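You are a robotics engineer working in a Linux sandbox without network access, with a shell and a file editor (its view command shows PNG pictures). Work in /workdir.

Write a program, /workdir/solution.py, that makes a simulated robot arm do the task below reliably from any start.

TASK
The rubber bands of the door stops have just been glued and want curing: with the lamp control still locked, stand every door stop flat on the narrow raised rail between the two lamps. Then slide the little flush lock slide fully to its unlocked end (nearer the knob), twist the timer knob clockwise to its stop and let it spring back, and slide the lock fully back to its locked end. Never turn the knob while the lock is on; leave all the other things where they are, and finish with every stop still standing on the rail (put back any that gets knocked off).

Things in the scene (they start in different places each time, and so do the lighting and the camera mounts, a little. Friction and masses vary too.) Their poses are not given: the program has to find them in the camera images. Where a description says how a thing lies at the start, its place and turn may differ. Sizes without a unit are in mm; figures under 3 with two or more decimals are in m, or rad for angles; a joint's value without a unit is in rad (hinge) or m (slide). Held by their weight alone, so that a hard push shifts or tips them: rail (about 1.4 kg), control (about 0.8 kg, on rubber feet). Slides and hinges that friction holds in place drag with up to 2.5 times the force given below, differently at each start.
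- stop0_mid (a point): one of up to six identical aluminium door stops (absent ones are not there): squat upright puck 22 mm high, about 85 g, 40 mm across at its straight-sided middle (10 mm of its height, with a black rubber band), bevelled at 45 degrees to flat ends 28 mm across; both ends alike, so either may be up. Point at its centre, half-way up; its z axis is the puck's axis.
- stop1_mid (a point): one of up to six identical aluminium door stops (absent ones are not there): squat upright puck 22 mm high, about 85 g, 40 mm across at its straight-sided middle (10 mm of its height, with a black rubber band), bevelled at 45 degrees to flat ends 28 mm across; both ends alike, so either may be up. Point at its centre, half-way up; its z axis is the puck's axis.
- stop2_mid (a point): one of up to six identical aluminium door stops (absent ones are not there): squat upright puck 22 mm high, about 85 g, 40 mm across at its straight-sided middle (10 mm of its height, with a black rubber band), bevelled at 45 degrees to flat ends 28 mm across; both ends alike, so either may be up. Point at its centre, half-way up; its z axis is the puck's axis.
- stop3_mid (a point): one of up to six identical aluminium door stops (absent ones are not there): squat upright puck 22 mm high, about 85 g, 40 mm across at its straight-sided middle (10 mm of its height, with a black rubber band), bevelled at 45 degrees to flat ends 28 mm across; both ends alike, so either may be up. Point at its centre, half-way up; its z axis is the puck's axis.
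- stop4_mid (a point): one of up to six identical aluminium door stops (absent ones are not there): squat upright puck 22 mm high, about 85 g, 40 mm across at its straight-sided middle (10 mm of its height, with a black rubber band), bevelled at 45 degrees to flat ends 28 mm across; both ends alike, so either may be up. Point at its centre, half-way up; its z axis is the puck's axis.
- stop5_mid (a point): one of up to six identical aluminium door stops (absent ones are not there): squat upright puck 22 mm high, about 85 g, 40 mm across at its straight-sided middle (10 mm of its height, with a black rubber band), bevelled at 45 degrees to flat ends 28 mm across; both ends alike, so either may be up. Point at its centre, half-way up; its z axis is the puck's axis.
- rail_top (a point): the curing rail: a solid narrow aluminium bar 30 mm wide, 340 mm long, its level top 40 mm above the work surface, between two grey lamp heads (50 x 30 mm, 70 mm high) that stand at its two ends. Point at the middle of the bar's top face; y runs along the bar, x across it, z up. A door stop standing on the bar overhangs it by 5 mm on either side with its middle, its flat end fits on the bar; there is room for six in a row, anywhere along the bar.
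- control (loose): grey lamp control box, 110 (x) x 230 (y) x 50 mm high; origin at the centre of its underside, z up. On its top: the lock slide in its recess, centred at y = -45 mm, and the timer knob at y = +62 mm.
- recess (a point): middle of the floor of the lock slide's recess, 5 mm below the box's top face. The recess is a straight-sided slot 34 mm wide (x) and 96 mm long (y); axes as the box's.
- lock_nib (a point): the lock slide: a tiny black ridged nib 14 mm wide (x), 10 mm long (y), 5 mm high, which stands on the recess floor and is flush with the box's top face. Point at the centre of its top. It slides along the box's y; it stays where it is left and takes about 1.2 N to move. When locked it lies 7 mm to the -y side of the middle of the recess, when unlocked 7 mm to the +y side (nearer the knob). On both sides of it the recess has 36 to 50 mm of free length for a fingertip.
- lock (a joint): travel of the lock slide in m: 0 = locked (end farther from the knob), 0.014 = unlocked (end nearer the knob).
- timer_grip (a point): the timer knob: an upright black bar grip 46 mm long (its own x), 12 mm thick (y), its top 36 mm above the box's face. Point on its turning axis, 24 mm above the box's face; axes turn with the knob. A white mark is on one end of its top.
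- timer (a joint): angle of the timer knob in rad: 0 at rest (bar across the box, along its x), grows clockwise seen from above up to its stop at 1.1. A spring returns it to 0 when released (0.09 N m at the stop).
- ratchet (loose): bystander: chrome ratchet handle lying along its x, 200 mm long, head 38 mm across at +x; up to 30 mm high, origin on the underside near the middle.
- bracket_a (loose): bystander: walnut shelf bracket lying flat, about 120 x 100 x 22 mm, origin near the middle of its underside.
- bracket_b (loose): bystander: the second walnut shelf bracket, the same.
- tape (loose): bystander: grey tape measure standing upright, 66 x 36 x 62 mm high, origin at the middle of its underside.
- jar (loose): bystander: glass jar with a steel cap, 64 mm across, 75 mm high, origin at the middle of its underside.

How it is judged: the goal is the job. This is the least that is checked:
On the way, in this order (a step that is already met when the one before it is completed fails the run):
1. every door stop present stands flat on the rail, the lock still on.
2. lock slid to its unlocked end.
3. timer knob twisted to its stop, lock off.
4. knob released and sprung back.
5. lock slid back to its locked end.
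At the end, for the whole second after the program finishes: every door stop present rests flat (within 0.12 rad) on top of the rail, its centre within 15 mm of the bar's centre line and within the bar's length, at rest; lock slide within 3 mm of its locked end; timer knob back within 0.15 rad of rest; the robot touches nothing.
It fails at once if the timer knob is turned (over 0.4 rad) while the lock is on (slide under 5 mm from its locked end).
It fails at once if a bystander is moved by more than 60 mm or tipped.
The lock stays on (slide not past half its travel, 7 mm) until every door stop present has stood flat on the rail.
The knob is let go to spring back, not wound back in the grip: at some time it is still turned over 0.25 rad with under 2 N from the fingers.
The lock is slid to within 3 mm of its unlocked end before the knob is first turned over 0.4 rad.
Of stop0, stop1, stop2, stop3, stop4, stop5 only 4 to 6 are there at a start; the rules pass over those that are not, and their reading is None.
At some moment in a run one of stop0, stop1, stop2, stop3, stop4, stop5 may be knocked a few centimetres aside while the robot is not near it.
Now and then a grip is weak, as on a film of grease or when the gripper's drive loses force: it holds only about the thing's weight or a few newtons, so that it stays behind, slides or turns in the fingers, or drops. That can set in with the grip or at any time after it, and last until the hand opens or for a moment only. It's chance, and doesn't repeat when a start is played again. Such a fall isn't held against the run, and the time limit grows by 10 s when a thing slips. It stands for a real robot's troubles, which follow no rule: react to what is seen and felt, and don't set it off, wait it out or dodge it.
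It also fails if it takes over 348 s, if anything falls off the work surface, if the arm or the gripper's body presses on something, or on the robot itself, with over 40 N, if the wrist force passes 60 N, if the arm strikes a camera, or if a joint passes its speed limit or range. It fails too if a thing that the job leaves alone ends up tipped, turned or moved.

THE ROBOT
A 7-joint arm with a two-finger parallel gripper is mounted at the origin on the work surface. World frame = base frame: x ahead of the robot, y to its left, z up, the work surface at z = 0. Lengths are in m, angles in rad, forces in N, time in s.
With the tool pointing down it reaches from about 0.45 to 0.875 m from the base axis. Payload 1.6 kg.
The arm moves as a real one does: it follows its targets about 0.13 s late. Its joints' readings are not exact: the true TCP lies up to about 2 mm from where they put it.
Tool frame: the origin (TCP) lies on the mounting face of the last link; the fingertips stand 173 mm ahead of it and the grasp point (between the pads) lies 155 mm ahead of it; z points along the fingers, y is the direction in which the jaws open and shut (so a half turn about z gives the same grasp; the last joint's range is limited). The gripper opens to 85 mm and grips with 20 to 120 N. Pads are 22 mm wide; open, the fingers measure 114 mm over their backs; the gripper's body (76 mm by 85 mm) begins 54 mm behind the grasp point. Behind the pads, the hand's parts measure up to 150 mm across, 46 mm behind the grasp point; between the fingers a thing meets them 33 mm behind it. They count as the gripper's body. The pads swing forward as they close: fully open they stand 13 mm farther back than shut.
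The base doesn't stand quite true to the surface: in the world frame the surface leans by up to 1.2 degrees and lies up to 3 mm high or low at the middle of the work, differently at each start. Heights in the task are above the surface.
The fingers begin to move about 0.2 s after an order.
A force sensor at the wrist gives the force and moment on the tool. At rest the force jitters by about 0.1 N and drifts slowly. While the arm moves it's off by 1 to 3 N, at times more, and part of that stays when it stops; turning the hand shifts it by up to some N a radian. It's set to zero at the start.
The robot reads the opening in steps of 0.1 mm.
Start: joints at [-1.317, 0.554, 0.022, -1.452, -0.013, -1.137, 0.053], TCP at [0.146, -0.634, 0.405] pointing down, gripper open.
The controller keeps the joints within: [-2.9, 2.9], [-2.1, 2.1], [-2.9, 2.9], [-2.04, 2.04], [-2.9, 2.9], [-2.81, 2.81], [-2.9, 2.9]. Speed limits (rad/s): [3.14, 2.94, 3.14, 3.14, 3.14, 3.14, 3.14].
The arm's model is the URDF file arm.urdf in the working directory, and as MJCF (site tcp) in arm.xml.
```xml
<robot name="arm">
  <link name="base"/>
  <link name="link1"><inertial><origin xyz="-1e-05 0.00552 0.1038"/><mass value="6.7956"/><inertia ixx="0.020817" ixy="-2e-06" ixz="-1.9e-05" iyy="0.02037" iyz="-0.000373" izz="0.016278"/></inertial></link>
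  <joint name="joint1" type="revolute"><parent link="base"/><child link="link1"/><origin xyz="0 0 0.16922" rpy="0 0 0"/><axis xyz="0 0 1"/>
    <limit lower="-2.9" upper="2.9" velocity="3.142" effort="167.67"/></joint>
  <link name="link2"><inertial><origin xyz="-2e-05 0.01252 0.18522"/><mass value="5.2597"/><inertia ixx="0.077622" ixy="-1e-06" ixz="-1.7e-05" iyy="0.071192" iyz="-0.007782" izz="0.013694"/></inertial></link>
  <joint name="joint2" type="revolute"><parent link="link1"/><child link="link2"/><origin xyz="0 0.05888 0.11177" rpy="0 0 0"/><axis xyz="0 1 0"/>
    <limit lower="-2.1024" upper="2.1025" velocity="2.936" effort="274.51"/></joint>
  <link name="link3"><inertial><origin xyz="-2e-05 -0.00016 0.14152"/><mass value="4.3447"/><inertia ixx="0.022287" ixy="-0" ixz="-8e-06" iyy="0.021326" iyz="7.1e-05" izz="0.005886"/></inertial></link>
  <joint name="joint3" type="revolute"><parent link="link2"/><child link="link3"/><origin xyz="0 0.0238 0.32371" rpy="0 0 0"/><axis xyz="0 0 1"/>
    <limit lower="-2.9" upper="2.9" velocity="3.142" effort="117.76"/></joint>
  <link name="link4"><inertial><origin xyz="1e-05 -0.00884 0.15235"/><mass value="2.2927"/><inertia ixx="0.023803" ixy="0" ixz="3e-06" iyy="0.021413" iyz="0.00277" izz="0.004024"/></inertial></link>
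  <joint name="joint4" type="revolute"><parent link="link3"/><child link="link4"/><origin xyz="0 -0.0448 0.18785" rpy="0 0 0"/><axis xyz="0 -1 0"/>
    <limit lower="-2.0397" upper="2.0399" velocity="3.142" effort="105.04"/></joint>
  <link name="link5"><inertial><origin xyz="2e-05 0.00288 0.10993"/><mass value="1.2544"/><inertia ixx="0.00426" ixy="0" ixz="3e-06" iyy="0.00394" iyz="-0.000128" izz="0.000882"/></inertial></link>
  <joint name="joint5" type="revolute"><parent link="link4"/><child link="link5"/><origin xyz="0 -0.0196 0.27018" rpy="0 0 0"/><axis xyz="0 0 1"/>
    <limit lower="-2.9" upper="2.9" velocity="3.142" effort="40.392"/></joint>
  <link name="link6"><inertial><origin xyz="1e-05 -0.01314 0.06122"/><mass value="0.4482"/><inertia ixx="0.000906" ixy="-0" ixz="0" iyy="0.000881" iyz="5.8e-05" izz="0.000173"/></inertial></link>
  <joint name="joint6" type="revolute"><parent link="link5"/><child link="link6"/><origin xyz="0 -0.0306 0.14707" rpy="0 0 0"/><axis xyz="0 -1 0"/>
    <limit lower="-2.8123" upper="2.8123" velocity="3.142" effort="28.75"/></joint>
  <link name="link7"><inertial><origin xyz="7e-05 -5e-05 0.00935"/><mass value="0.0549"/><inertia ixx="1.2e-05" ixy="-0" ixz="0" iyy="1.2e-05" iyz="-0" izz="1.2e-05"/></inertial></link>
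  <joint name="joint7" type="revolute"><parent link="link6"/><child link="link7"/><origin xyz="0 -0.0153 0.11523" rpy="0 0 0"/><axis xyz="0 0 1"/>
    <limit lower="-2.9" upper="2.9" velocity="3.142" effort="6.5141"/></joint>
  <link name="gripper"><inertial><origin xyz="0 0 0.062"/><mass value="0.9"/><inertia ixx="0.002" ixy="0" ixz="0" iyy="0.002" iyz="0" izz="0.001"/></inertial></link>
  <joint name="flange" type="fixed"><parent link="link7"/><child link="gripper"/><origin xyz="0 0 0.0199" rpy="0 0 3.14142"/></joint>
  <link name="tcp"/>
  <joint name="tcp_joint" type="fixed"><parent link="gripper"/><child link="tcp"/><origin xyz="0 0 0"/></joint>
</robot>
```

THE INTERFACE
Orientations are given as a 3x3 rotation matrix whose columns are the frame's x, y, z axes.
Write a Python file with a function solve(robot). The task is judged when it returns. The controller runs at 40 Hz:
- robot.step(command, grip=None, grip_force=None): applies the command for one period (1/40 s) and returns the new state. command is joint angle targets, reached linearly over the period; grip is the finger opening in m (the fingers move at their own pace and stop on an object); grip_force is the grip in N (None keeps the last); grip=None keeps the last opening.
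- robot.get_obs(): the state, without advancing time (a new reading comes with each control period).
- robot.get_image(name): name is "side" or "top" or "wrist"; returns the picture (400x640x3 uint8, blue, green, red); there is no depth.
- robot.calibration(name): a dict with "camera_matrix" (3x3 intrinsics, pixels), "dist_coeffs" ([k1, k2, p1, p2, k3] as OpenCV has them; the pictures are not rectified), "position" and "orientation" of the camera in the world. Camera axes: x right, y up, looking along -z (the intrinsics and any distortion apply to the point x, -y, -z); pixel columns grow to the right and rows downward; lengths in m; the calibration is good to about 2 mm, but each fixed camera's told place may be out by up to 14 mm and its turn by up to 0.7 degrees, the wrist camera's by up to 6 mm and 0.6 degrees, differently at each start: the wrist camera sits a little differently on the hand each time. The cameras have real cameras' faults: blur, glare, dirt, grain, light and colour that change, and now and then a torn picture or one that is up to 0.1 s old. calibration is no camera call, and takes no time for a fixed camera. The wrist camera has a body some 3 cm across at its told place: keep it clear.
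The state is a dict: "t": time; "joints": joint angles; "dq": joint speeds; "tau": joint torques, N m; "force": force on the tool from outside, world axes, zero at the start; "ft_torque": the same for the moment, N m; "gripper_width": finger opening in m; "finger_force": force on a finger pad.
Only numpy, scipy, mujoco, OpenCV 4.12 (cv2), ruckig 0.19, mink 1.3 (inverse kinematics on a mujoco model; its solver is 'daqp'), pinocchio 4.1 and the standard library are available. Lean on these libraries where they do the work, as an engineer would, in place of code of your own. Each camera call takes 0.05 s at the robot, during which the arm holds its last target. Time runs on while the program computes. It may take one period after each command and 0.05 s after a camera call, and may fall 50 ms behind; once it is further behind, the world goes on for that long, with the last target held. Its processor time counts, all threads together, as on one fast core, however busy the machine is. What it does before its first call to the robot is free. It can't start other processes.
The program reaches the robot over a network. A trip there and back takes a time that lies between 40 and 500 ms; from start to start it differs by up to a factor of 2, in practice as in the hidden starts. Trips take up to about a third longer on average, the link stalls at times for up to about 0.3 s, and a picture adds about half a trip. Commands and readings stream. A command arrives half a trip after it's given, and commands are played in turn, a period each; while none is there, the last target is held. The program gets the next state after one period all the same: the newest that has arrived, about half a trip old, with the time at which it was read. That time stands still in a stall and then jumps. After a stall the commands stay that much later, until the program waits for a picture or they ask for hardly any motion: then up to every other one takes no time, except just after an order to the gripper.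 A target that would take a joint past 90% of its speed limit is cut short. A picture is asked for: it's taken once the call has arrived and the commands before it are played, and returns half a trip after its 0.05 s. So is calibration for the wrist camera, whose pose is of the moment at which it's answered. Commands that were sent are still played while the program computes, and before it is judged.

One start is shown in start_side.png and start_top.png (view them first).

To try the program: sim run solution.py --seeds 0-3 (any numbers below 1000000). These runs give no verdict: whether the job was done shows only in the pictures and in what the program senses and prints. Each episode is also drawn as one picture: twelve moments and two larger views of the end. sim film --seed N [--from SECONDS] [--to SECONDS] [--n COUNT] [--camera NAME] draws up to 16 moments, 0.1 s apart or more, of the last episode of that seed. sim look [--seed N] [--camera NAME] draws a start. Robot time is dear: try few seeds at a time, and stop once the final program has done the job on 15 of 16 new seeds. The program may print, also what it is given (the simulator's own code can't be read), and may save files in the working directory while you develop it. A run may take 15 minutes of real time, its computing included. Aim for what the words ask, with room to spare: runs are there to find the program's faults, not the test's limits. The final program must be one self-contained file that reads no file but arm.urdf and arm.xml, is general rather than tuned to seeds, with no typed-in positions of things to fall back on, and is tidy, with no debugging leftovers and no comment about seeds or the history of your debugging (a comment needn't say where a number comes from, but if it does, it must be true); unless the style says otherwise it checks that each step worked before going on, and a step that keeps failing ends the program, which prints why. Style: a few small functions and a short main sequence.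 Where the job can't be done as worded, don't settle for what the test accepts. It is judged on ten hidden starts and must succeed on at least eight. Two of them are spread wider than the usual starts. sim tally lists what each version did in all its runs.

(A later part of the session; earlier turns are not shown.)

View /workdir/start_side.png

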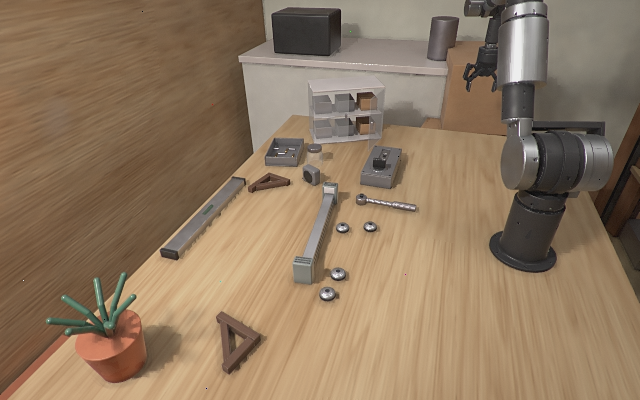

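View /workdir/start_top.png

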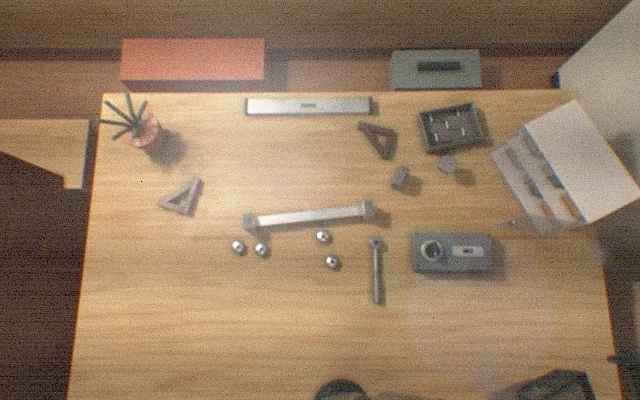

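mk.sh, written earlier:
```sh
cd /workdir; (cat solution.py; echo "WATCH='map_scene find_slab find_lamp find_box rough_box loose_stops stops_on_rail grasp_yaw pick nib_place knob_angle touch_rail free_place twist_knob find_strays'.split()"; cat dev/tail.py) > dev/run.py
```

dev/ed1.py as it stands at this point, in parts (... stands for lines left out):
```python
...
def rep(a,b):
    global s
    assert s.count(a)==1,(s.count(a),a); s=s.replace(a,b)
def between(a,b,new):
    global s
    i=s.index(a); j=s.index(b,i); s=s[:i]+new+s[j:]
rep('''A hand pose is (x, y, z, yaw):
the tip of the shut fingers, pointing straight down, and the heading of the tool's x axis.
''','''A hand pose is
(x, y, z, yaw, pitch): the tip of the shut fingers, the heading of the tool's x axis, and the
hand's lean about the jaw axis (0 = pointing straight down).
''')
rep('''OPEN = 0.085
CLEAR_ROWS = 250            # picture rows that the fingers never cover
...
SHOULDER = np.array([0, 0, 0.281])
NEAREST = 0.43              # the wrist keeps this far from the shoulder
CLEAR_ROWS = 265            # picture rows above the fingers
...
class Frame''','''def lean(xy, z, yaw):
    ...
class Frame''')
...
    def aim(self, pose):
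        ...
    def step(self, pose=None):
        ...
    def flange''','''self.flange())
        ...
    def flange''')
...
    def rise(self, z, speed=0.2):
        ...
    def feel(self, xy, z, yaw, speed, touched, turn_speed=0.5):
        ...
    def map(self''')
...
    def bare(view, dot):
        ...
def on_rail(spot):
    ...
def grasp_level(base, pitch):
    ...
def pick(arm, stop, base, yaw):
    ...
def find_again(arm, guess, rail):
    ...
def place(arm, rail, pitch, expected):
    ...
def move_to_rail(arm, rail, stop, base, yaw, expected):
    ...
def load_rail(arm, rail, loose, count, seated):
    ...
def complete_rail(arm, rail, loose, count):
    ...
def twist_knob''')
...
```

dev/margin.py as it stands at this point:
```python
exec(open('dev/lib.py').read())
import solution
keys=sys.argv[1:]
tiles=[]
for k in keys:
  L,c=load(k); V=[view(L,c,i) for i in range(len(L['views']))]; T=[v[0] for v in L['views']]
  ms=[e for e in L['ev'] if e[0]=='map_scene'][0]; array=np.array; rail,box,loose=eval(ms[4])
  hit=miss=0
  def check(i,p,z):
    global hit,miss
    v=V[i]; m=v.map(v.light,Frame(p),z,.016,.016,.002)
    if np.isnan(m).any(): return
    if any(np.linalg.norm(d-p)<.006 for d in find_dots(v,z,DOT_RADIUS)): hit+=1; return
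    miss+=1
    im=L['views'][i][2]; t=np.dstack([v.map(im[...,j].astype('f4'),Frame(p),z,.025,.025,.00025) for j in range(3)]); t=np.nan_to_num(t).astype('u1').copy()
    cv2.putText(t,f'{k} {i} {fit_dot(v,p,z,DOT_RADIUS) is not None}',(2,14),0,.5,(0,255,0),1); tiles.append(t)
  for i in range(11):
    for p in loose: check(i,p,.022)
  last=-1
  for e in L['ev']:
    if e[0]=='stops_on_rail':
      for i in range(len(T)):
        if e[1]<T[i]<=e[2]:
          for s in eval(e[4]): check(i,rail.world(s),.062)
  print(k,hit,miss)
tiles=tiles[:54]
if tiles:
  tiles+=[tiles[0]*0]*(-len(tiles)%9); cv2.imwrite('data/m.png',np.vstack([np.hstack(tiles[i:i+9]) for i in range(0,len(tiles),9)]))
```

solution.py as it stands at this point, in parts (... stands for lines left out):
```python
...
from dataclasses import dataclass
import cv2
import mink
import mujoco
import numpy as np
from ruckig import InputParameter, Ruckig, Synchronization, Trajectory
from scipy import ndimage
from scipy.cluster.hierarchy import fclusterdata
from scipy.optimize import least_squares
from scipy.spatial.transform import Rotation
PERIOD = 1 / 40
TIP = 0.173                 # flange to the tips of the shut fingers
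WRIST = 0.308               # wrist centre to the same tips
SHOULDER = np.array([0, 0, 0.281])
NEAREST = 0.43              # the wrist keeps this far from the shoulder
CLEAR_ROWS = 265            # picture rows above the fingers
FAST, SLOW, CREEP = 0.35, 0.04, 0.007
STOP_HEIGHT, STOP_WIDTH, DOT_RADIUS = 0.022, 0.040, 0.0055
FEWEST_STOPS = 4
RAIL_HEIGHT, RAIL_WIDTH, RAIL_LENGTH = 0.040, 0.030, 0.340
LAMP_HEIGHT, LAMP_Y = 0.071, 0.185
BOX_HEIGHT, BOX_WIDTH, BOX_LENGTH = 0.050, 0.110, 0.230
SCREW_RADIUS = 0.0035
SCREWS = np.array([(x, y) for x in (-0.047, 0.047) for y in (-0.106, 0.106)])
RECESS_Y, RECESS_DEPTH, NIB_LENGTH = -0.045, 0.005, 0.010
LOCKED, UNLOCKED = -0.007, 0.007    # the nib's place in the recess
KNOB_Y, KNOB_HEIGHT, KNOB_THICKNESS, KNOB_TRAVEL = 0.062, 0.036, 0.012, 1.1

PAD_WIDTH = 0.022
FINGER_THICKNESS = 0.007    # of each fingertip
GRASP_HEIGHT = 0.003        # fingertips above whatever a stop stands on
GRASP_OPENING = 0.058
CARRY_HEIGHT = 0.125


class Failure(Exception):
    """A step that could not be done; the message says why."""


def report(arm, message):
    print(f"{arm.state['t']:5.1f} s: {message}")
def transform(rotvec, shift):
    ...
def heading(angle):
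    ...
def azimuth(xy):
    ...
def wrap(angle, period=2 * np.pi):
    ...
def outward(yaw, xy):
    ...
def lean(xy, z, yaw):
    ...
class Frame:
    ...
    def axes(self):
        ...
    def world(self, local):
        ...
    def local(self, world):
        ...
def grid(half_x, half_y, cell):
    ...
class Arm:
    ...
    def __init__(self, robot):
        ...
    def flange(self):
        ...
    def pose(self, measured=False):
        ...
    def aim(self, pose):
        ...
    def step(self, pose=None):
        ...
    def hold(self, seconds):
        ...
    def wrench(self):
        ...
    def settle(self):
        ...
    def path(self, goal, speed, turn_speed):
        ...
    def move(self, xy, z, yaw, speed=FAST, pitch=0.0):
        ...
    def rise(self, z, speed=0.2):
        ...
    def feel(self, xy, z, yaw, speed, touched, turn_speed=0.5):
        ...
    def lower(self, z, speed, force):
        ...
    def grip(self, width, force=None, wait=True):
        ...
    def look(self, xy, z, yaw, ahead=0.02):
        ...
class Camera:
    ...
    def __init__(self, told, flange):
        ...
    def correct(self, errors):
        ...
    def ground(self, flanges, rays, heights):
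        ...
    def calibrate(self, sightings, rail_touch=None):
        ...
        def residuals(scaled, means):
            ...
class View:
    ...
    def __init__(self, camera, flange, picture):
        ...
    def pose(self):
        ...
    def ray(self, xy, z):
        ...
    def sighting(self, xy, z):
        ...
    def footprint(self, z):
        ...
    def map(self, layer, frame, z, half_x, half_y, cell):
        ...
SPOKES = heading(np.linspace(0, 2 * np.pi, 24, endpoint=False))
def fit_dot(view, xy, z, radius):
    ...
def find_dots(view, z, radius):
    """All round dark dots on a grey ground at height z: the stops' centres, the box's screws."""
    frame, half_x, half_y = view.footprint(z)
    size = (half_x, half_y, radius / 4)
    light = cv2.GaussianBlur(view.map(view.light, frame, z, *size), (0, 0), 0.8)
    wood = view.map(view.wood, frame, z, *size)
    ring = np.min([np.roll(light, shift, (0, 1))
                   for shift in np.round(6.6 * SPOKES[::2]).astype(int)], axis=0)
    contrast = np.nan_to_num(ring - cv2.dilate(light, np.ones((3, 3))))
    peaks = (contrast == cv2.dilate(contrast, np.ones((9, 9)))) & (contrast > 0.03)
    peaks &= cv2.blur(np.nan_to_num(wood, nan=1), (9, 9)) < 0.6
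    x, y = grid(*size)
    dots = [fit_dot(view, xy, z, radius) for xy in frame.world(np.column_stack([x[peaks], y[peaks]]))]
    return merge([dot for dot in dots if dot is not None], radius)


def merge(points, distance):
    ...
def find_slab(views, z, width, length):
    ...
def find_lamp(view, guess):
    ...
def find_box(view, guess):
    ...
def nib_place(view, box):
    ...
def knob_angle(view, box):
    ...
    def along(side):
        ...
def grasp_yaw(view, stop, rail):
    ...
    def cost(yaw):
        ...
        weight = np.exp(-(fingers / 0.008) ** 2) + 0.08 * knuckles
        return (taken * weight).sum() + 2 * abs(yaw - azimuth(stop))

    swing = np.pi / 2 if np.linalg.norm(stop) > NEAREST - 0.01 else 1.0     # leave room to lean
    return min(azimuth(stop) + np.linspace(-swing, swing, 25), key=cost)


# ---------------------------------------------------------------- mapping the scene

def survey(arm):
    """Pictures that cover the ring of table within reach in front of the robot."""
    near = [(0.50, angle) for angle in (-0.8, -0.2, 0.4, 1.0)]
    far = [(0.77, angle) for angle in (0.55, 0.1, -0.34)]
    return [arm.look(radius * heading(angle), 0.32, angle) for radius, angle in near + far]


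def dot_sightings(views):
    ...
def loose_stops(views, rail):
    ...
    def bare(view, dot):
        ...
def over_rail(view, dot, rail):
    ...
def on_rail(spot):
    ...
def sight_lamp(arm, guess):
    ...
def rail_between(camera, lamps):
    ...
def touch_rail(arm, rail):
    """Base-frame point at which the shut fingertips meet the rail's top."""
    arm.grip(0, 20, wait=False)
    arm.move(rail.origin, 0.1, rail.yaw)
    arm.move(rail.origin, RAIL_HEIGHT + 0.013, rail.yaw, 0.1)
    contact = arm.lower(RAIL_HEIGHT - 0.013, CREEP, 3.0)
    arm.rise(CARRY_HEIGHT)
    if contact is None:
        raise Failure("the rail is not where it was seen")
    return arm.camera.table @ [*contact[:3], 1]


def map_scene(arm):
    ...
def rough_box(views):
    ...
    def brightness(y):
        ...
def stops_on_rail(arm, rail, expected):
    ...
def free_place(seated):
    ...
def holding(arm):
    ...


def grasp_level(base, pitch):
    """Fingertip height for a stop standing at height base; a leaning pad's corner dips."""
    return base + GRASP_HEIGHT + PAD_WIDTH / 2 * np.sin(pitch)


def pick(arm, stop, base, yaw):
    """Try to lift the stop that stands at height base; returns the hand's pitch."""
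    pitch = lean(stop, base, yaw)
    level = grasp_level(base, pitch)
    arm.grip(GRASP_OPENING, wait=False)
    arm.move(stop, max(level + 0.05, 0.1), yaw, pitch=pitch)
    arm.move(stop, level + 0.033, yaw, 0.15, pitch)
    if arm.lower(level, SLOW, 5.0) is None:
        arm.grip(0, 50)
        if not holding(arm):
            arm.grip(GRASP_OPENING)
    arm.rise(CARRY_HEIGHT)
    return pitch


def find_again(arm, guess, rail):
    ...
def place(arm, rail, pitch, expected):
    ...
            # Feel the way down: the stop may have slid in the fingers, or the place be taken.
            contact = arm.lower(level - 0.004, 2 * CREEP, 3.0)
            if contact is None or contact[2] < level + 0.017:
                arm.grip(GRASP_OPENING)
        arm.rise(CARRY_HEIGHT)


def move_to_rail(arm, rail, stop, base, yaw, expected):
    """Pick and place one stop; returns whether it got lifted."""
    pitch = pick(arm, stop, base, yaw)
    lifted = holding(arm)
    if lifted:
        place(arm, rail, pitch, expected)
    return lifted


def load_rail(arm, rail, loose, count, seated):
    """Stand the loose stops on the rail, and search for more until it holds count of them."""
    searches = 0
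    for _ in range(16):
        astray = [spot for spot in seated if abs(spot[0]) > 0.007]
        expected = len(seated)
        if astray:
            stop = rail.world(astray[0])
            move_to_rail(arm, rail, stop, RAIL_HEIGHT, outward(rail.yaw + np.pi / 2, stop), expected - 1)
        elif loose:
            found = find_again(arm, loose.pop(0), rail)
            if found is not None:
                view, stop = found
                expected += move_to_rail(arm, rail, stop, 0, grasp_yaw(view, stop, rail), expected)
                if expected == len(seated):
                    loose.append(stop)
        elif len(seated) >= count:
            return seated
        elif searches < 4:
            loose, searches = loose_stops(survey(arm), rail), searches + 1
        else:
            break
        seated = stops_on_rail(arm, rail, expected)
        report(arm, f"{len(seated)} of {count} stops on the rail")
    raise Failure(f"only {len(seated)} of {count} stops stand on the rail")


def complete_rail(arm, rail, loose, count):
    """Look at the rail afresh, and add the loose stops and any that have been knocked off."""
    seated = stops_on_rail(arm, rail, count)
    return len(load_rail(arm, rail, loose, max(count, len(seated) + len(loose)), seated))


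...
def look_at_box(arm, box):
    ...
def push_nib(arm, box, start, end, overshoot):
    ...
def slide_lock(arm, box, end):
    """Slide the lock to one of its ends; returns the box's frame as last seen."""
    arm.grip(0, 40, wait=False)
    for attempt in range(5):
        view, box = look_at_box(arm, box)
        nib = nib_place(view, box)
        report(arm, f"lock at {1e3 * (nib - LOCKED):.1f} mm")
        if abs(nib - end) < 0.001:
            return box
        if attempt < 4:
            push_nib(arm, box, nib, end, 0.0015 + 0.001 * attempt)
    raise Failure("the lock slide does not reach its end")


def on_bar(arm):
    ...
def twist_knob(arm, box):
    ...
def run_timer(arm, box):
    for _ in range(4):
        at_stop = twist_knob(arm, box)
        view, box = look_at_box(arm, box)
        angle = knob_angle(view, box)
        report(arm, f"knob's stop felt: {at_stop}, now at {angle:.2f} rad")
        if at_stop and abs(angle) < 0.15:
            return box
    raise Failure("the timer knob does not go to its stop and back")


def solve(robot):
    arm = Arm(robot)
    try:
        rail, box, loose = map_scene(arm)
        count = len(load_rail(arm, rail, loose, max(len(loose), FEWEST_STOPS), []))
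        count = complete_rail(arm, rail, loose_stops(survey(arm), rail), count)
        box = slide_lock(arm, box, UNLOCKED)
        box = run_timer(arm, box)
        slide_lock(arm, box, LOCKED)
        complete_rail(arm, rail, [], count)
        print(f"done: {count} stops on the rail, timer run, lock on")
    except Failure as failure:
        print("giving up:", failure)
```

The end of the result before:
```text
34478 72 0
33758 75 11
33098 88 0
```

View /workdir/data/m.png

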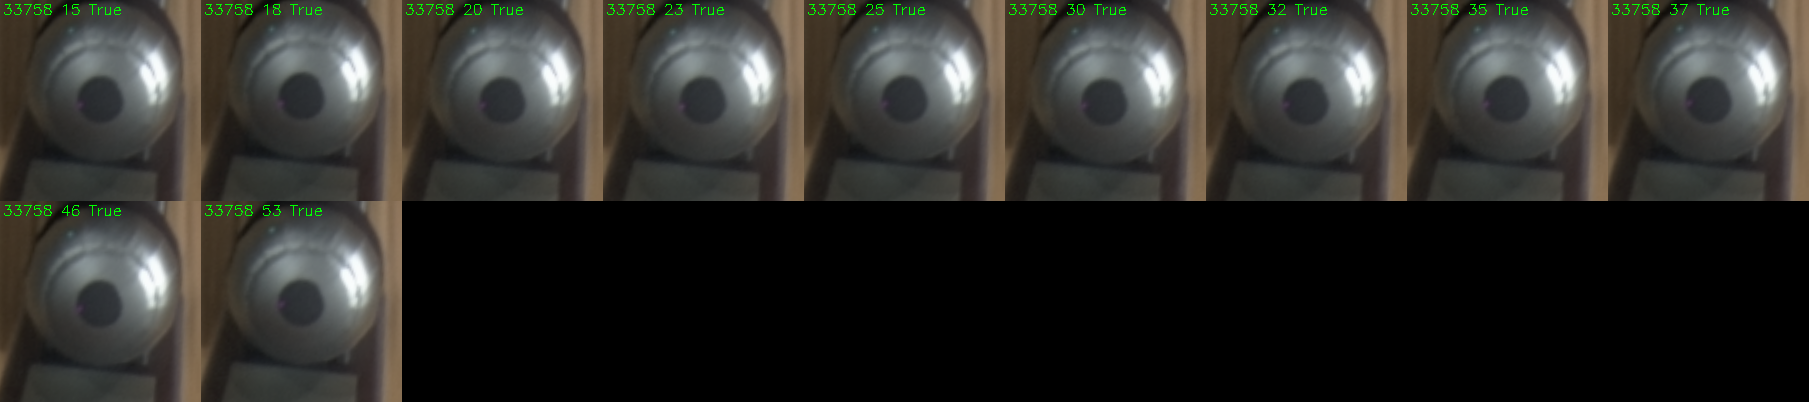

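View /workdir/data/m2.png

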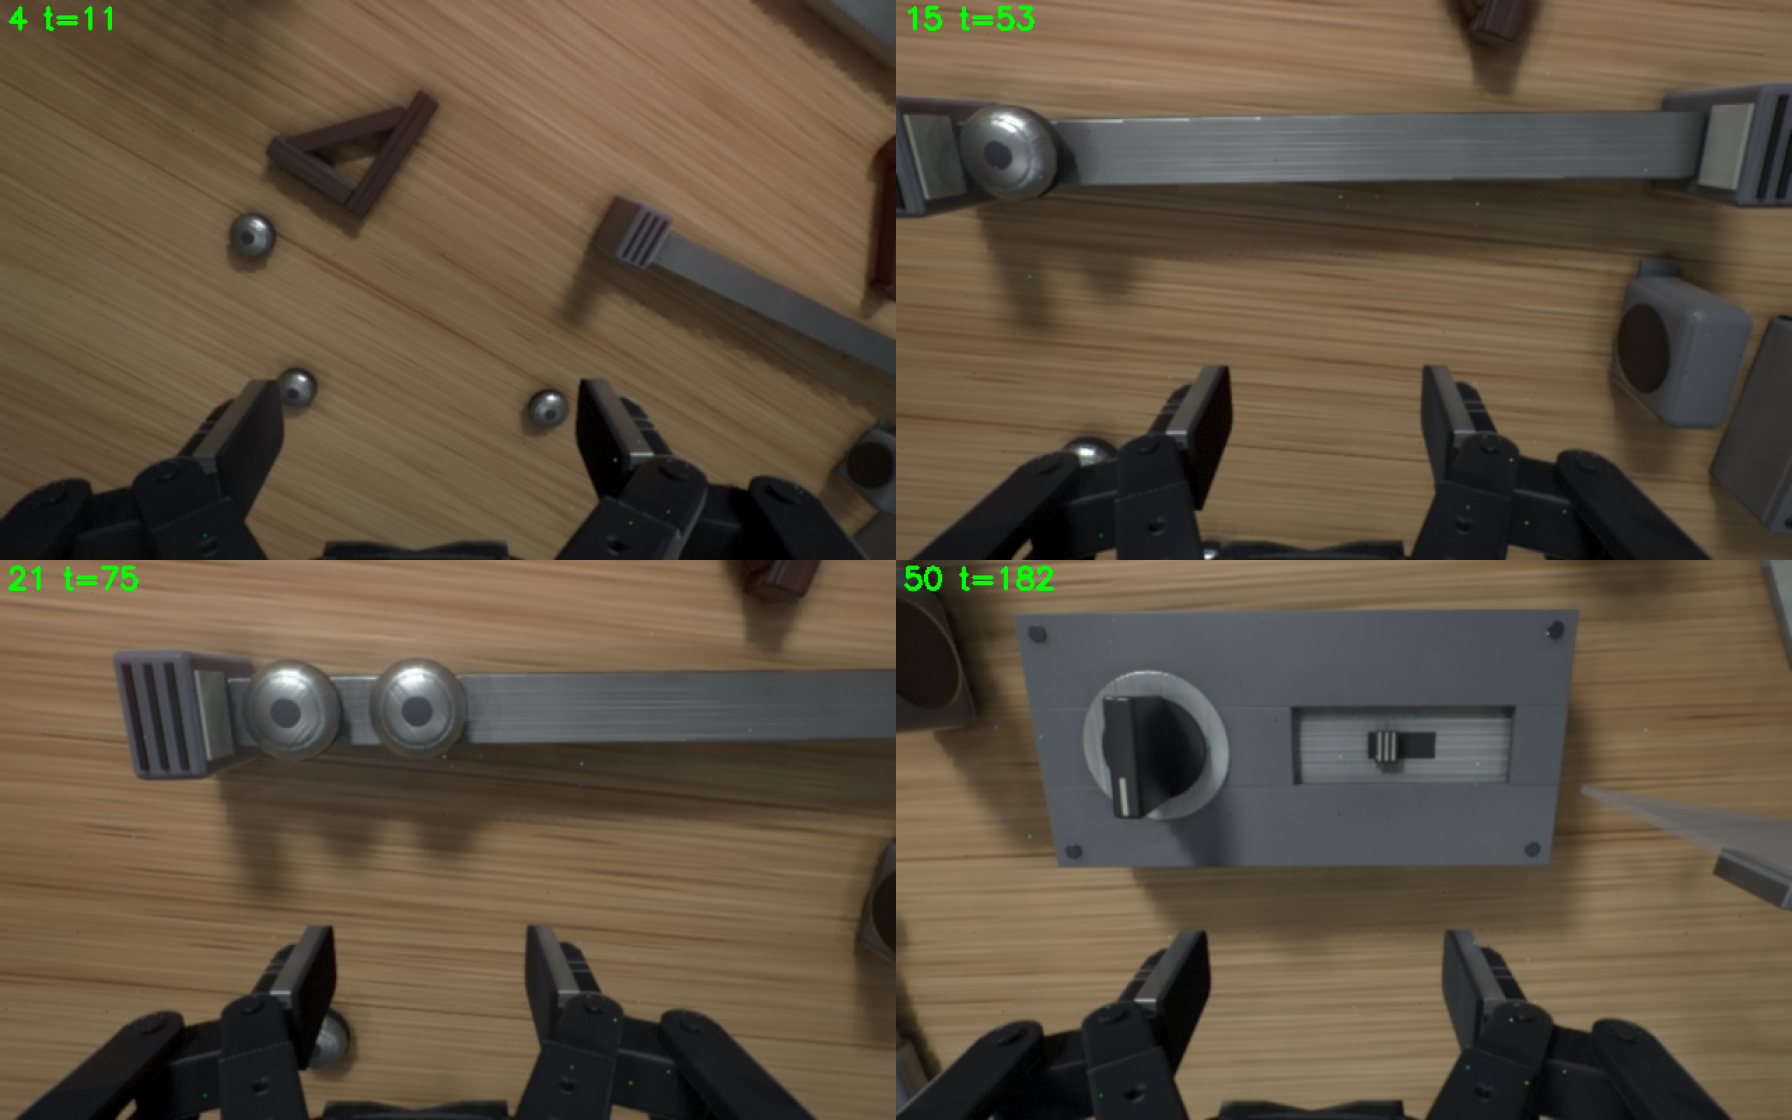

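```bash
cd /workdir; sim film --seed 2 --from 70 --to 77 --camera side; cat > dev/drop.py <<'E'
import mujoco,numpy as np
a=np.linspace(0,2*np.pi,24,endpoint=False)
v=' '.join(f'{r*np.cos(t)} {r*np.sin(t)} {z}' for r,z in((.014,.011),(.02,.005),(.02,-.005),(.014,-.011)) for t in a)
m=mujoco.MjModel.from_xml_string(f'''<mujoco><option timestep="0.002" cone="elliptic"/><default><geom friction=".5" solref=".006 1"/></default><asset><mesh name="p" vertex="{v}"/></asset><worldbody><geom type="plane" size="1 1 .1"/><geom type="box" size=".015 .17 .02" pos="0 0 .02"/><body><freejoint/><geom type="mesh" mesh="p" mass=".085"/></body></worldbody></mujoco>''')
rng=np.random.default_rng(0)
def run(p,vel,tilt=0):
    d=mujoco.MjData(m); d.qpos[:3]=p; y=rng.uniform(0,6.3); d.qpos[3:]=[np.cos(tilt/2),np.sin(tilt/2)*np.cos(y),np.sin(tilt/2)*np.sin(y),0]; d.qvel[:3]=vel; m.geom_friction[:,0]=rng.uniform(.3,.8); mujoco.mj_step(m,d,1500); return abs(d.xmat[1][8]),np.hypot(*(d.qpos[:2]-p[:2])),abs(d.qpos[0])
for name,f in dict(knock=lambda: run(np.array([0,0,.051]),rng.uniform(.4,.8)*np.r_[np.cos(t:=rng.uniform(0,6.3)),np.sin(t),0]),drop=lambda: run(np.array([.15,0,rng.uniform(.03,.13)]),np.r_[rng.uniform(0,.35),0,0],rng.uniform(0,.5)),droprail=lambda: run(np.array([rng.uniform(-.04,.04),0,rng.uniform(.07,.13)]),np.r_[rng.uniform(0,.2),0,0],rng.uniform(0,.3))).items():
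    r=np.array([f() for i in range(300)]); print(name,'edge',(r[:,0]<.2).mean(),'leaning',((r[:,0]>.2)&(r[:,0]<.98)).mean(),np.percentile(r[:,1],[50,90,99]), np.round(r[r[:,0]<.98][:12,[0,2]],3).tolist())
E
python dev/drop.py
```

```text
picture: /workdir/pics/part_1_2.png
knock edge 0.02666666666666667 leaning 0.0 [0.07493719 0.15324579 0.24822031] [[0.0, 0.086], [0.001, 0.064], [0.001, 0.078], [0.001, 0.093], [0.0, 0.117], [0.001, 0.036], [0.0, 0.087], [0.001, 0.069]]
drop edge 0.016666666666666666 leaning 0.0 [0.02160004 0.06809592 0.15128068] [[0.001, 0.132], [0.001, 0.172], [0.001, 0.173], [0.0, 0.064], [0.0, 0.13]]
droprail edge 0.02666666666666667 leaning 0.013333333333333334 [0.03549487 0.11971947 0.22070887] [[0.914, 0.035], [0.0, 0.123], [0.946, 0.035], [0.0, 0.264], [0.001, 0.033], [0.0, 0.126], [0.745, 0.033], [0.0, 0.19], [0.001, 0.036], [0.866, 0.035], [0.0, 0.103], [0.0, 0.306]]
```

View /workdir/pics/part_1_2.png

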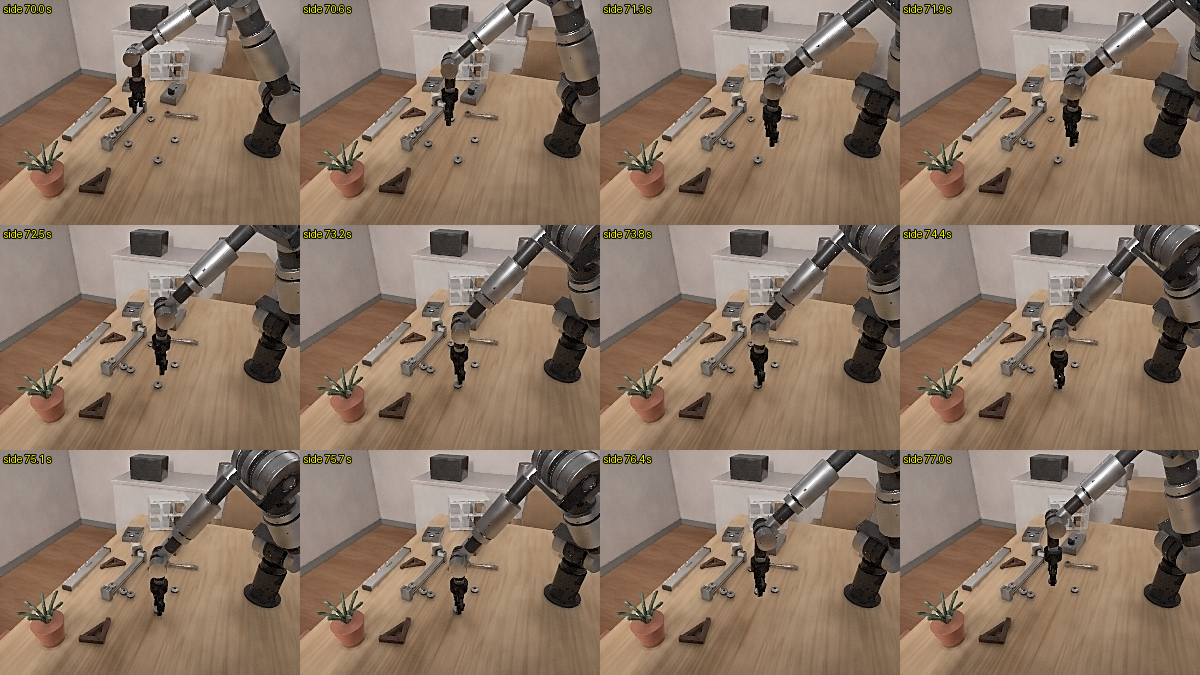

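```bash
cd /workdir; cat > dev/ed2.py <<'E'
exec(open('dev/ed1.py').read().split("rep('''A hand")[0])
between("    ring = np.min(","    peaks &=",'''
    def shifted(offset):
        return np.roll(light, np.round(offset).astype(int), (0, 1))

    rises = [shifted(5.8 * spoke) - shifted(2 * spoke) for spoke in SPOKES[::2]]
    contrast = np.nan_to_num(np.min(rises, axis=0))
    peaks = (contrast == cv2.dilate(contrast, np.ones((7, 7)))) & (contrast > 0.025)
''')
rep("for angle in (0.55, 0.1, -0.34)]","for angle in (0.95, 0.52, 0.1, -0.34)]")
rep('''# ---------------------------------------------------------------- mapping''','''def grasp_pitch(stop, yaw, rail):
    """The lean that keeps the knuckles off a rail close by, or that the reach calls for."""
    x, y = rail.local(stop)
    if abs(x) < 0.048 and abs(y) < LAMP_Y + 0.03:
        return 0.25 * np.sign(x) * np.cos(yaw - rail.yaw)
    return lean(stop, 0, yaw)


# ---------------------------------------------------------------- mapping''')
rep("PAD_WIDTH / 2 * np.sin(pitch)","PAD_WIDTH / 2 * abs(np.sin(pitch))")
rep('''def pick(arm, stop, base, yaw):
    """Try to lift the stop that stands at height base; returns the hand's pitch."""
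    pitch = lean(stop, base, yaw)
''','''def pick(arm, stop, base, yaw, pitch):
    """Lift the stop that stands at height base; returns whether it is in the hand."""
''')
rep("    arm.rise(CARRY_HEIGHT)\n    return pitch\n","    arm.rise(CARRY_HEIGHT)\n    return holding(arm)\n")
between("def move_to_rail","def complete_rail",'''def fetch(arm, rail, guess, expected):
    """Bring a stop from the table to the rail; returns where it was left, if it was not lifted."""
    found = find_again(arm, guess, rail)
    if found is None:
        return []
    view, stop = found
    yaw = grasp_yaw(view, stop, rail)
    pitch = grasp_pitch(stop, yaw, rail)
    if not pick(arm, stop, 0, yaw, pitch):
        return [stop]
    place(arm, rail, pitch, expected)
    return []


def reseat(arm, rail, spot, expected):
    """Bring a stop that stands near the rail's edge back to its centre line."""
    stop = rail.world(spot)
    if pick(arm, stop, RAIL_HEIGHT, outward(rail.yaw + np.pi / 2, stop), 0.0):
        place(arm, rail, 0.0, expected)


def search(arm, rail):
    """Stops on the table: beside the rail, or failing that anywhere."""
    return loose_stops([arm.look(rail.origin, 0.28, rail.yaw)], rail) or loose_stops(survey(arm), rail)


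def load_rail(arm, rail, loose, count, seated):
    """Stand the loose stops on the rail, and search for more until it holds count of them."""
    for _ in range(MOST_ROUNDS):
        astray = [spot for spot in seated if abs(spot[0]) > 0.007]
        if astray:
            reseat(arm, rail, astray[0], len(seated) - 1)
        elif loose:
            loose = loose[1:] + fetch(arm, rail, loose[0], len(seated))
        elif len(seated) >= count:
            return len(seated)
        else:
            loose = search(arm, rail) or search(arm, rail)
            if not loose and len(stops_on_rail(arm, rail, count)) < count:
                raise Failure(f"{count - len(seated)} of {count} stops cannot be found standing flat")
        seated = stops_on_rail(arm, rail, min(count, len(seated) + 1))
        report(arm, f"{len(seated)} of {count} stops on the rail")
    raise Failure(f"after many tries only {len(seated)} of {count} stops stand on the rail")


''')
rep("return len(load_rail(arm, rail, loose, max(count, len(seated) + len(loose)), seated))","return load_rail(arm, rail, loose, max(count, len(seated) + len(loose)), seated)")
rep("count = len(load_rail(arm, rail, loose, max(len(loose), FEWEST_STOPS), []))","count = load_rail(arm, rail, loose, max(len(loose), FEWEST_STOPS), [])")
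rep("CARRY_HEIGHT = 0.125\n","CARRY_HEIGHT = 0.125\nMOST_ROUNDS = 16            # of fetching or searching for a stop\n")
rep('''        view, box = look_at_box(arm, box)
        angle = knob_angle(view, box)
''','''        _, box = look_at_box(arm, box)
        view = arm.look(box.world([0, KNOB_Y]), 0.13, outward(box.yaw, box.origin), ahead=0.005)
        angle = knob_angle(view, box)
''')
open('solution.py','w').write(s)
E
python dev/ed2.py; sed -i 's/ move_to_rail / grasp_pitch fetch /' dev/mk.sh; sh dev/mk.sh; python -W ignore dev/margin.py 34478 33758 33098
cat > dev/fp.py <<'E'
exec(open('dev/lib.py').read())
for k in sys.argv[1:]:
  L,c=load(k); V=[view(L,c,i) for i in range(len(L['views']))]
  ms=[e for e in L['ev'] if e[0]=='map_scene'][0]; array=np.array; rail,box,loose=eval(ms[4])
  t=time.process_time(); D=[(i,d) for i,v in enumerate(V) for d in loose_stops([v],rail)]
  print(k,(time.process_time()-t)/len(V),[(i,d.round(3)) for i,d in D if min(np.linalg.norm(d-p) for p in loose)>.008])
  print('  screws',[len(find_dots(V[e[3]],BOX_HEIGHT,SCREW_RADIUS)) for e in L['ev'] if e[0]=='find_box'])
E
python -W ignore dev/fp.py 34478 33758 33098; sim run dev/run.py --seeds 3-6
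```

```text
34478 72 0
33758 86 0
33098 88 0
34478 0.042907083212765956 [(22, array([0.358, 0.103])), (28, array([0.357, 0.103])), (29, array([0.358, 0.104])), (30, array([0.358, 0.103]))]
  screws [4, 3, 3, 4, 3]
33758 0.037310978018181826 [(27, array([0.42 , 0.105])), (28, array([0.422, 0.105])), (29, array([0.42 , 0.104]))]
  screws [4, 3, 4, 3, 4]
33098 0.04491916206666667 [(20, array([0.614, 0.236])), (20, array([0.654, 0.228])), (21, array([0.614, 0.235])), (21, array([0.654, 0.227])), (22, array([0.613, 0.235])), (22, array([0.653, 0.227])), (23, array([0.614, 0.235])), (23, array([0.654, 0.227])), (24, array([0.614, 0.235])), (24, array([0.654, 0.227])), (25, array([0.613, 0.236])), (25, array([0.653, 0.228])), (26, array([0.614, 0.235])), (26, array([0.654, 0.227])), (27, array([0.654, 0.228])), (28, array([0.654, 0.228])), (30, array([0.654, 0.228])), (31, array([0.654, 0.228])), (33, array([0.654, 0.228])), (34, array([0.654, 0.228])), (39, array([0.654, 0.227])), (40, array([0.654, 0.227])), (42, array([0.653, 0.228])), (43, array([0.654, 0.227]))]
  screws [4, 4, 4, 4, 4]
seed 3: ran (157.96 s, 1.84 s of it while the program computed)
  peaks (forces smoothed over 0.04 s; joint_speed as a share of its limit): {'wrist_N': 18.81, 'joint_speed': 0.69}
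  printed:
     51.5 s: 1 of 4 stops on the rail
     66.8 s: 2 of 4 stops on the rail
     82.7 s: 3 of 4 stops on the rail
    102.5 s: 4 of 4 stops on the rail
    123.8 s: lock at 0.8 mm
    132.7 s: lock at 13.8 mm
    144.1 s: knob's stop felt: True, now at -0.02 rad
    145.6 s: lock at 13.8 mm
    154.1 s: lock at -0.4 mm
    done: 4 stops on the rail, timer run, lock on
    log 32262 errors [  0.5345  -4.222    9.1013   1.4455  -0.9211  -0.4328   7.6146 -15.5157  -1.6897]
seed 4: ran (202.61 s, 1.86 s of it while the program computed)
  peaks (forces smoothed over 0.04 s; joint_speed as a share of its limit): {'wrist_N': 30.8, 'joint_speed': 0.66}
  printed:
     57.2 s: 1 of 6 stops on the rail
     74.3 s: 2 of 6 stops on the rail
     91.0 s: 3 of 6 stops on the rail
    107.6 s: 4 of 6 stops on the rail
    124.4 s: 5 of 6 stops on the rail
    141.8 s: 6 of 6 stops on the rail
    165.6 s: lock at 0.8 mm
    175.3 s: lock at 14.2 mm
    187.3 s: knob's stop felt: True, now at 0.00 rad
    189.1 s: lock at 14.2 mm
    198.6 s: lock at 0.0 mm
    done: 6 stops on the rail, timer run, lock on
    log 33430 errors [ 1.5692 -8.1481 13.5313  2.4092  1.6667 -5.7182 -2.1892  8.9447  2.8037]
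seed 5: ran (201.53 s, 2.48 s of it while the program computed)
  peaks (forces smoothed over 0.04 s; joint_speed as a share of its limit): {'wrist_N': 27.06, 'joint_speed': 0.64}
  printed:
     49.6 s: 0 of 4 stops on the rail
     67.2 s: 1 of 4 stops on the rail
     90.1 s: 1 of 4 stops on the rail
    106.5 s: 2 of 4 stops on the rail
    123.8 s: 3 of 4 stops on the rail
    130.2 s: 3 of 4 stops on the rail
    146.3 s: 4 of 4 stops on the rail
    166.2 s: lock at 1.2 mm
    175.5 s: lock at 13.6 mm
    187.3 s: knob's stop felt: True, now at 0.00 rad
    188.7 s: lock at 13.6 mm
    198.2 s: lock at 0.2 mm
    done: 4 stops on the rail, timer run, lock on
    log 33151 errors [-0.4815 -6.7214  4.1057  0.1935  4.15   -3.3512 16.6494  1.1449 -1.2481]
seed 6: ran (191.77 s, 2.27 s of it while the program computed)
  peaks (forces smoothed over 0.04 s; joint_speed as a share of its limit): {'wrist_N': 24.02, 'joint_speed': 0.69}
  printed:
     55.4 s: 1 of 7 stops on the rail
     72.0 s: 2 of 7 stops on the rail
     88.2 s: 3 of 7 stops on the rail
    105.0 s: 4 of 7 stops on the rail
    120.8 s: 5 of 7 stops on the rail
    129.3 s: 5 of 7 stops on the rail
    145.6 s: 6 of 7 stops on the rail
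    giving up: 1 of 7 stops cannot be found standing flat
    log 37242 errors [ 2.0253 -4.8932 10.9247 -0.0869 -2.0658  3.3441  1.4099  8.8256  2.2706]
seed 3 drawn, picture: /workdir/pics/film_12_3.png
seed 4 drawn, picture: /workdir/pics/film_12_4.png
seed 5 drawn, picture: /workdir/pics/film_12_5.png
seed 6 drawn, picture: /workdir/pics/film_12_6.png
4 run
```

```bash
cd /workdir; python -c "
exec(open('dev/lib.py').read())
for k in (37242,33151):
  L,c=load(k); L['ev']=[e for e in L['ev'] if e[1]<(60 if k==37242 else 148)]; events(L)
L,c=load(37242); sheet(L,range(12),cols=4,s=.75)
for k in (32262,33430,33151,37242):
  L,c=load(k); F=np.array([t[3][:3] for t in L['trace']]); i=np.linalg.norm(F,axis=1).argmax(); print(k,L['trace'][i][0],F[i],tip(c,L['trace'][i][2]))
"
```

View /workdir/data/m.png

```text
find_slab 16.5-16.5 v7 Frame(origin=([0.652, 0.148]), yaw=(-0.05079632679489515))
loose_stops 16.5-16.5 v7 [([ 0.4714, -0.0409])]
loose_stops 16.5-16.5 v7 [([0.5154, 0.2263]), ([0.5554, 0.068 ]), ([ 0.4723, -0.049 ])]
loose_stops 16.5-16.5 v7 [([0.3357, 0.2614]), ([0.4759, 0.3048]), ([0.5203, 0.2213]), ([0.5603, 0.0634]), ([ 0.4773, -0.0547])]
loose_stops 16.5-16.5 v7 [([0.3444, 0.2581]), ([0.4837, 0.3025]), ([0.5572, 0.3281]), ([0.5279, 0.2193])]
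loose_stops 16.5-16.5 v7 [([0.5563, 0.3216])]
loose_stops 16.5-16.5 v7 [([0.5485, 0.325 ])]
loose_stops 16.5-16.5 v7 []
loose_stops 16.5-16.5 v7 []
find_slab 26.7-26.7 v11 Frame(origin=([0.652, 0.148]), yaw=(-0.010796326794895117))
find_lamp 29.9-29.9 v12 ([ 0.6465, -0.0355])
find_lamp 32.5-32.5 v13 ([0.6565, 0.3355])
touch_rail 32.5-37.5 v13 ([0.6519, 0.15  , 0.042 , 1.    ])
find_slab 37.5-37.5 v13 Frame(origin=([ 0.532, -0.32 ]), yaw=(-0.5307963267948956))
rough_box 37.5-37.5 v13 Frame(origin=([ 0.532, -0.32 ]), yaw=(-0.5307963267948956))
loose_stops 37.5-37.5 v13 [([0.3411, 0.263 ]), ([0.4788, 0.3044]), ([0.5514, 0.3287]), ([0.5211, 0.222 ]), ([0.5731, 0.127 ]), ([0.5586, 0.0656]), ([ 0.4753, -0.0487])]
map_scene 0.0-37.5 v13 (Frame(origin=([0.6515, 0.15  ]), yaw=(-0.02696726114128345)), Frame(origin=([ 0.532, -0.32 ]), yaw=(-0.5307963267948956)), [([0.3411, 0.263 ]), ([0.4788, 0.3044]), ([0.5514, 0.3287]), ([0.5211, 0.222 ]), ([0.5731, 0.127 ]), ([0.5586, 0.0656]), ([ 0.4753, -0.0487])])
loose_stops 40.4-40.4 v14 [([0.3396, 0.2622])]
grasp_yaw 40.4-40.4 v14 (0.6575738057026826)
grasp_pitch 40.4-40.4 v14 (0.0002914741311523217)
pick 40.4-45.3 v14 True
stops_on_rail 45.3-47.4 v15 []
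free_place 47.4-47.4 v15 (0.139)
fetch 37.5-53.1 v15 []
stops_on_rail 53.1-55.4 v16 [([0.0006, 0.1377])]
loose_stops 57.3-57.3 v17 [([0.478 , 0.3044]), ([0.5207, 0.2222])]
grasp_yaw 57.3-57.3 v17 (0.04346544806398678)
grasp_pitch 57.3-57.3 v17 (0.0)
pick 57.3-62.1 v17 True
fetch 55.4-69.6 v18 []
find_slab 15.8-15.8 v7 Frame(origin=([0.616, 0.004]), yaw=(-0.050796326794895215))
loose_stops 15.8-15.8 v7 []
loose_stops 15.8-15.8 v7 [([0.4062, 0.2608]), ([0.4866, 0.144 ])]
loose_stops 15.8-15.8 v7 [([0.4462, 0.4453]), ([0.409 , 0.2657]), ([0.4895, 0.1494])]
loose_stops 15.8-15.8 v7 [([0.4102, 0.2693]), ([0.4904, 0.1535])]
loose_stops 15.8-15.8 v7 [([0.4485, 0.4455]), ([0.5232, 0.3796])]
loose_stops 15.8-15.8 v7 [([0.4467, 0.4452]), ([0.5218, 0.3789])]
loose_stops 15.8-15.8 v7 []
loose_stops 15.8-15.8 v7 []
find_slab 25.7-25.7 v11 Frame(origin=([0.612, 0.008]), yaw=(-0.0507963267948952))
find_lamp 29.3-29.3 v12 ([ 0.6022, -0.1843])
find_lamp 31.5-31.5 v13 ([0.6205, 0.1848])
touch_rail 31.5-36.6 v13 ([ 0.6114, -0.0002,  0.0388,  1.    ])
find_slab 36.6-36.6 v13 Frame(origin=([ 0.44, -0.18]), yaw=(-0.4507963267948955))
rough_box 36.6-36.6 v13 Frame(origin=([ 0.44, -0.18]), yaw=(-0.4507963267948955))
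loose_stops 36.6-36.6 v13 [([0.4439, 0.4463]), ([0.5178, 0.3796]), ([0.4052, 0.2674]), ([0.4855, 0.15  ])]
map_scene 0.0-36.6 v13 (Frame(origin=([0.6114, 0.0003]), yaw=(-0.04944410283056522)), Frame(origin=([ 0.44, -0.18]), yaw=(-0.4507963267948955)), [([0.4439, 0.4463]), ([0.5178, 0.3796]), ([0.4052, 0.2674]), ([0.4855, 0.15  ])])
loose_stops 39.5-39.5 v14 [([0.4436, 0.4468]), ([0.5177, 0.3805])]
grasp_yaw 39.5-39.5 v14 (0.7890668288551189)
grasp_pitch 39.5-39.5 v14 (0.0)
pick 39.5-44.0 v14 False
fetch 36.6-44.0 v14 [([0.4436, 0.4468])]
stops_on_rail 44.0-49.6 v17 []
loose_stops 52.0-52.0 v18 [([0.4432, 0.4459]), ([0.518 , 0.3801])]
grasp_yaw 52.0-52.0 v18 (0.6330260926752399)
grasp_pitch 52.0-52.0 v18 (0.0)
pick 52.0-56.9 v18 True
stops_on_rail 56.9-59.1 v19 []
free_place 59.1-59.1 v19 (0.139)
fetch 49.6-65.0 v19 []
stops_on_rail 65.0-67.2 v20 [([-0.0003,  0.1378])]
loose_stops 69.1-69.1 v21 [([0.4044, 0.2665]), ([0.4843, 0.1495])]
grasp_yaw 69.1-69.1 v21 (0.582649654692686)
grasp_pitch 69.1-69.1 v21 (0.0)
pick 69.1-73.7 v21 True
stops_on_rail 73.7-79.0 v24 []
free_place 79.0-79.0 v24 (0.139)
fetch 67.2-84.6 v24 []
stops_on_rail 84.6-90.1 v27 [([0.0001, 0.1383])]
loose_stops 92.1-92.1 v28 [([0.4846, 0.1498])]
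grasp_yaw 92.1-92.1 v28 (0.299902242566153)
grasp_pitch 92.1-92.1 v28 (0.0)
pick 92.1-96.6 v28 True
stops_on_rail 96.6-98.5 v29 [([0.0001, 0.1386])]
free_place 98.5-98.5 v29 (0.08699999999999997)
fetch 90.1-104.3 v29 []
stops_on_rail 104.3-106.5 v30 [([0.0001, 0.1383]), ([0.0003, 0.0861])]
loose_stops 108.9-108.9 v31 [([0.4433, 0.4459])]
grasp_yaw 108.9-108.9 v31 (0.7883692918396281)
grasp_pitch 108.9-108.9 v31 (0.0)
pick 108.9-113.4 v31 True
stops_on_rail 113.4-115.9 v32 [([0.0001, 0.1387]), ([0.0004, 0.0865])]
free_place 115.9-115.9 v32 (0.03499999999999992)
fetch 106.5-121.5 v32 []
stops_on_rail 121.5-123.8 v33 [([0.    , 0.1385]), ([0.0003, 0.0863]), ([-0.    ,  0.0338])]
loose_stops 125.4-125.4 v34 [([0.695 , 0.0934])]
stops_on_rail 125.4-130.2 v37 [([-0.    ,  0.0338]), ([0.0003, 0.0861]), ([0.    , 0.1383])]
loose_stops 131.9-131.9 v38 [([0.6948, 0.0948])]
grasp_yaw 131.9-131.9 v38 (0.13562450321078076)
grasp_pitch 131.9-131.9 v38 (0.0)
pick 131.9-136.7 v38 True
stops_on_rail 136.7-138.4 v39 [([0.0001, 0.0857]), ([-0.0002,  0.0334]), ([-0.0001,  0.1379])]
free_place 138.4-138.4 v39 (-0.018000000000000127)
fetch 130.2-144.0 v39 []
stops_on_rail 144.0-146.3 v40 [([0.0001, 0.1385]), ([0.0003, 0.0863]), ([-0.0001,  0.0339]), ([-0.0002, -0.0189])]
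32262 56.4333 [-8.4343  0.6923 26.0881] [0.5544 0.1277 0.0029 0.2263]
33430 138.4833 [-2.3773  4.5118 32.3988] [0.5922 0.0843 0.0426 1.4719]
33151 103.4917 [-4.5544 -2.9257 29.3125] [0.6162 0.087  0.043  1.5213]
37242 110.25 [-9.6431  0.6402 26.864 ] [ 0.5728  0.1269  0.003  -0.1747]
```

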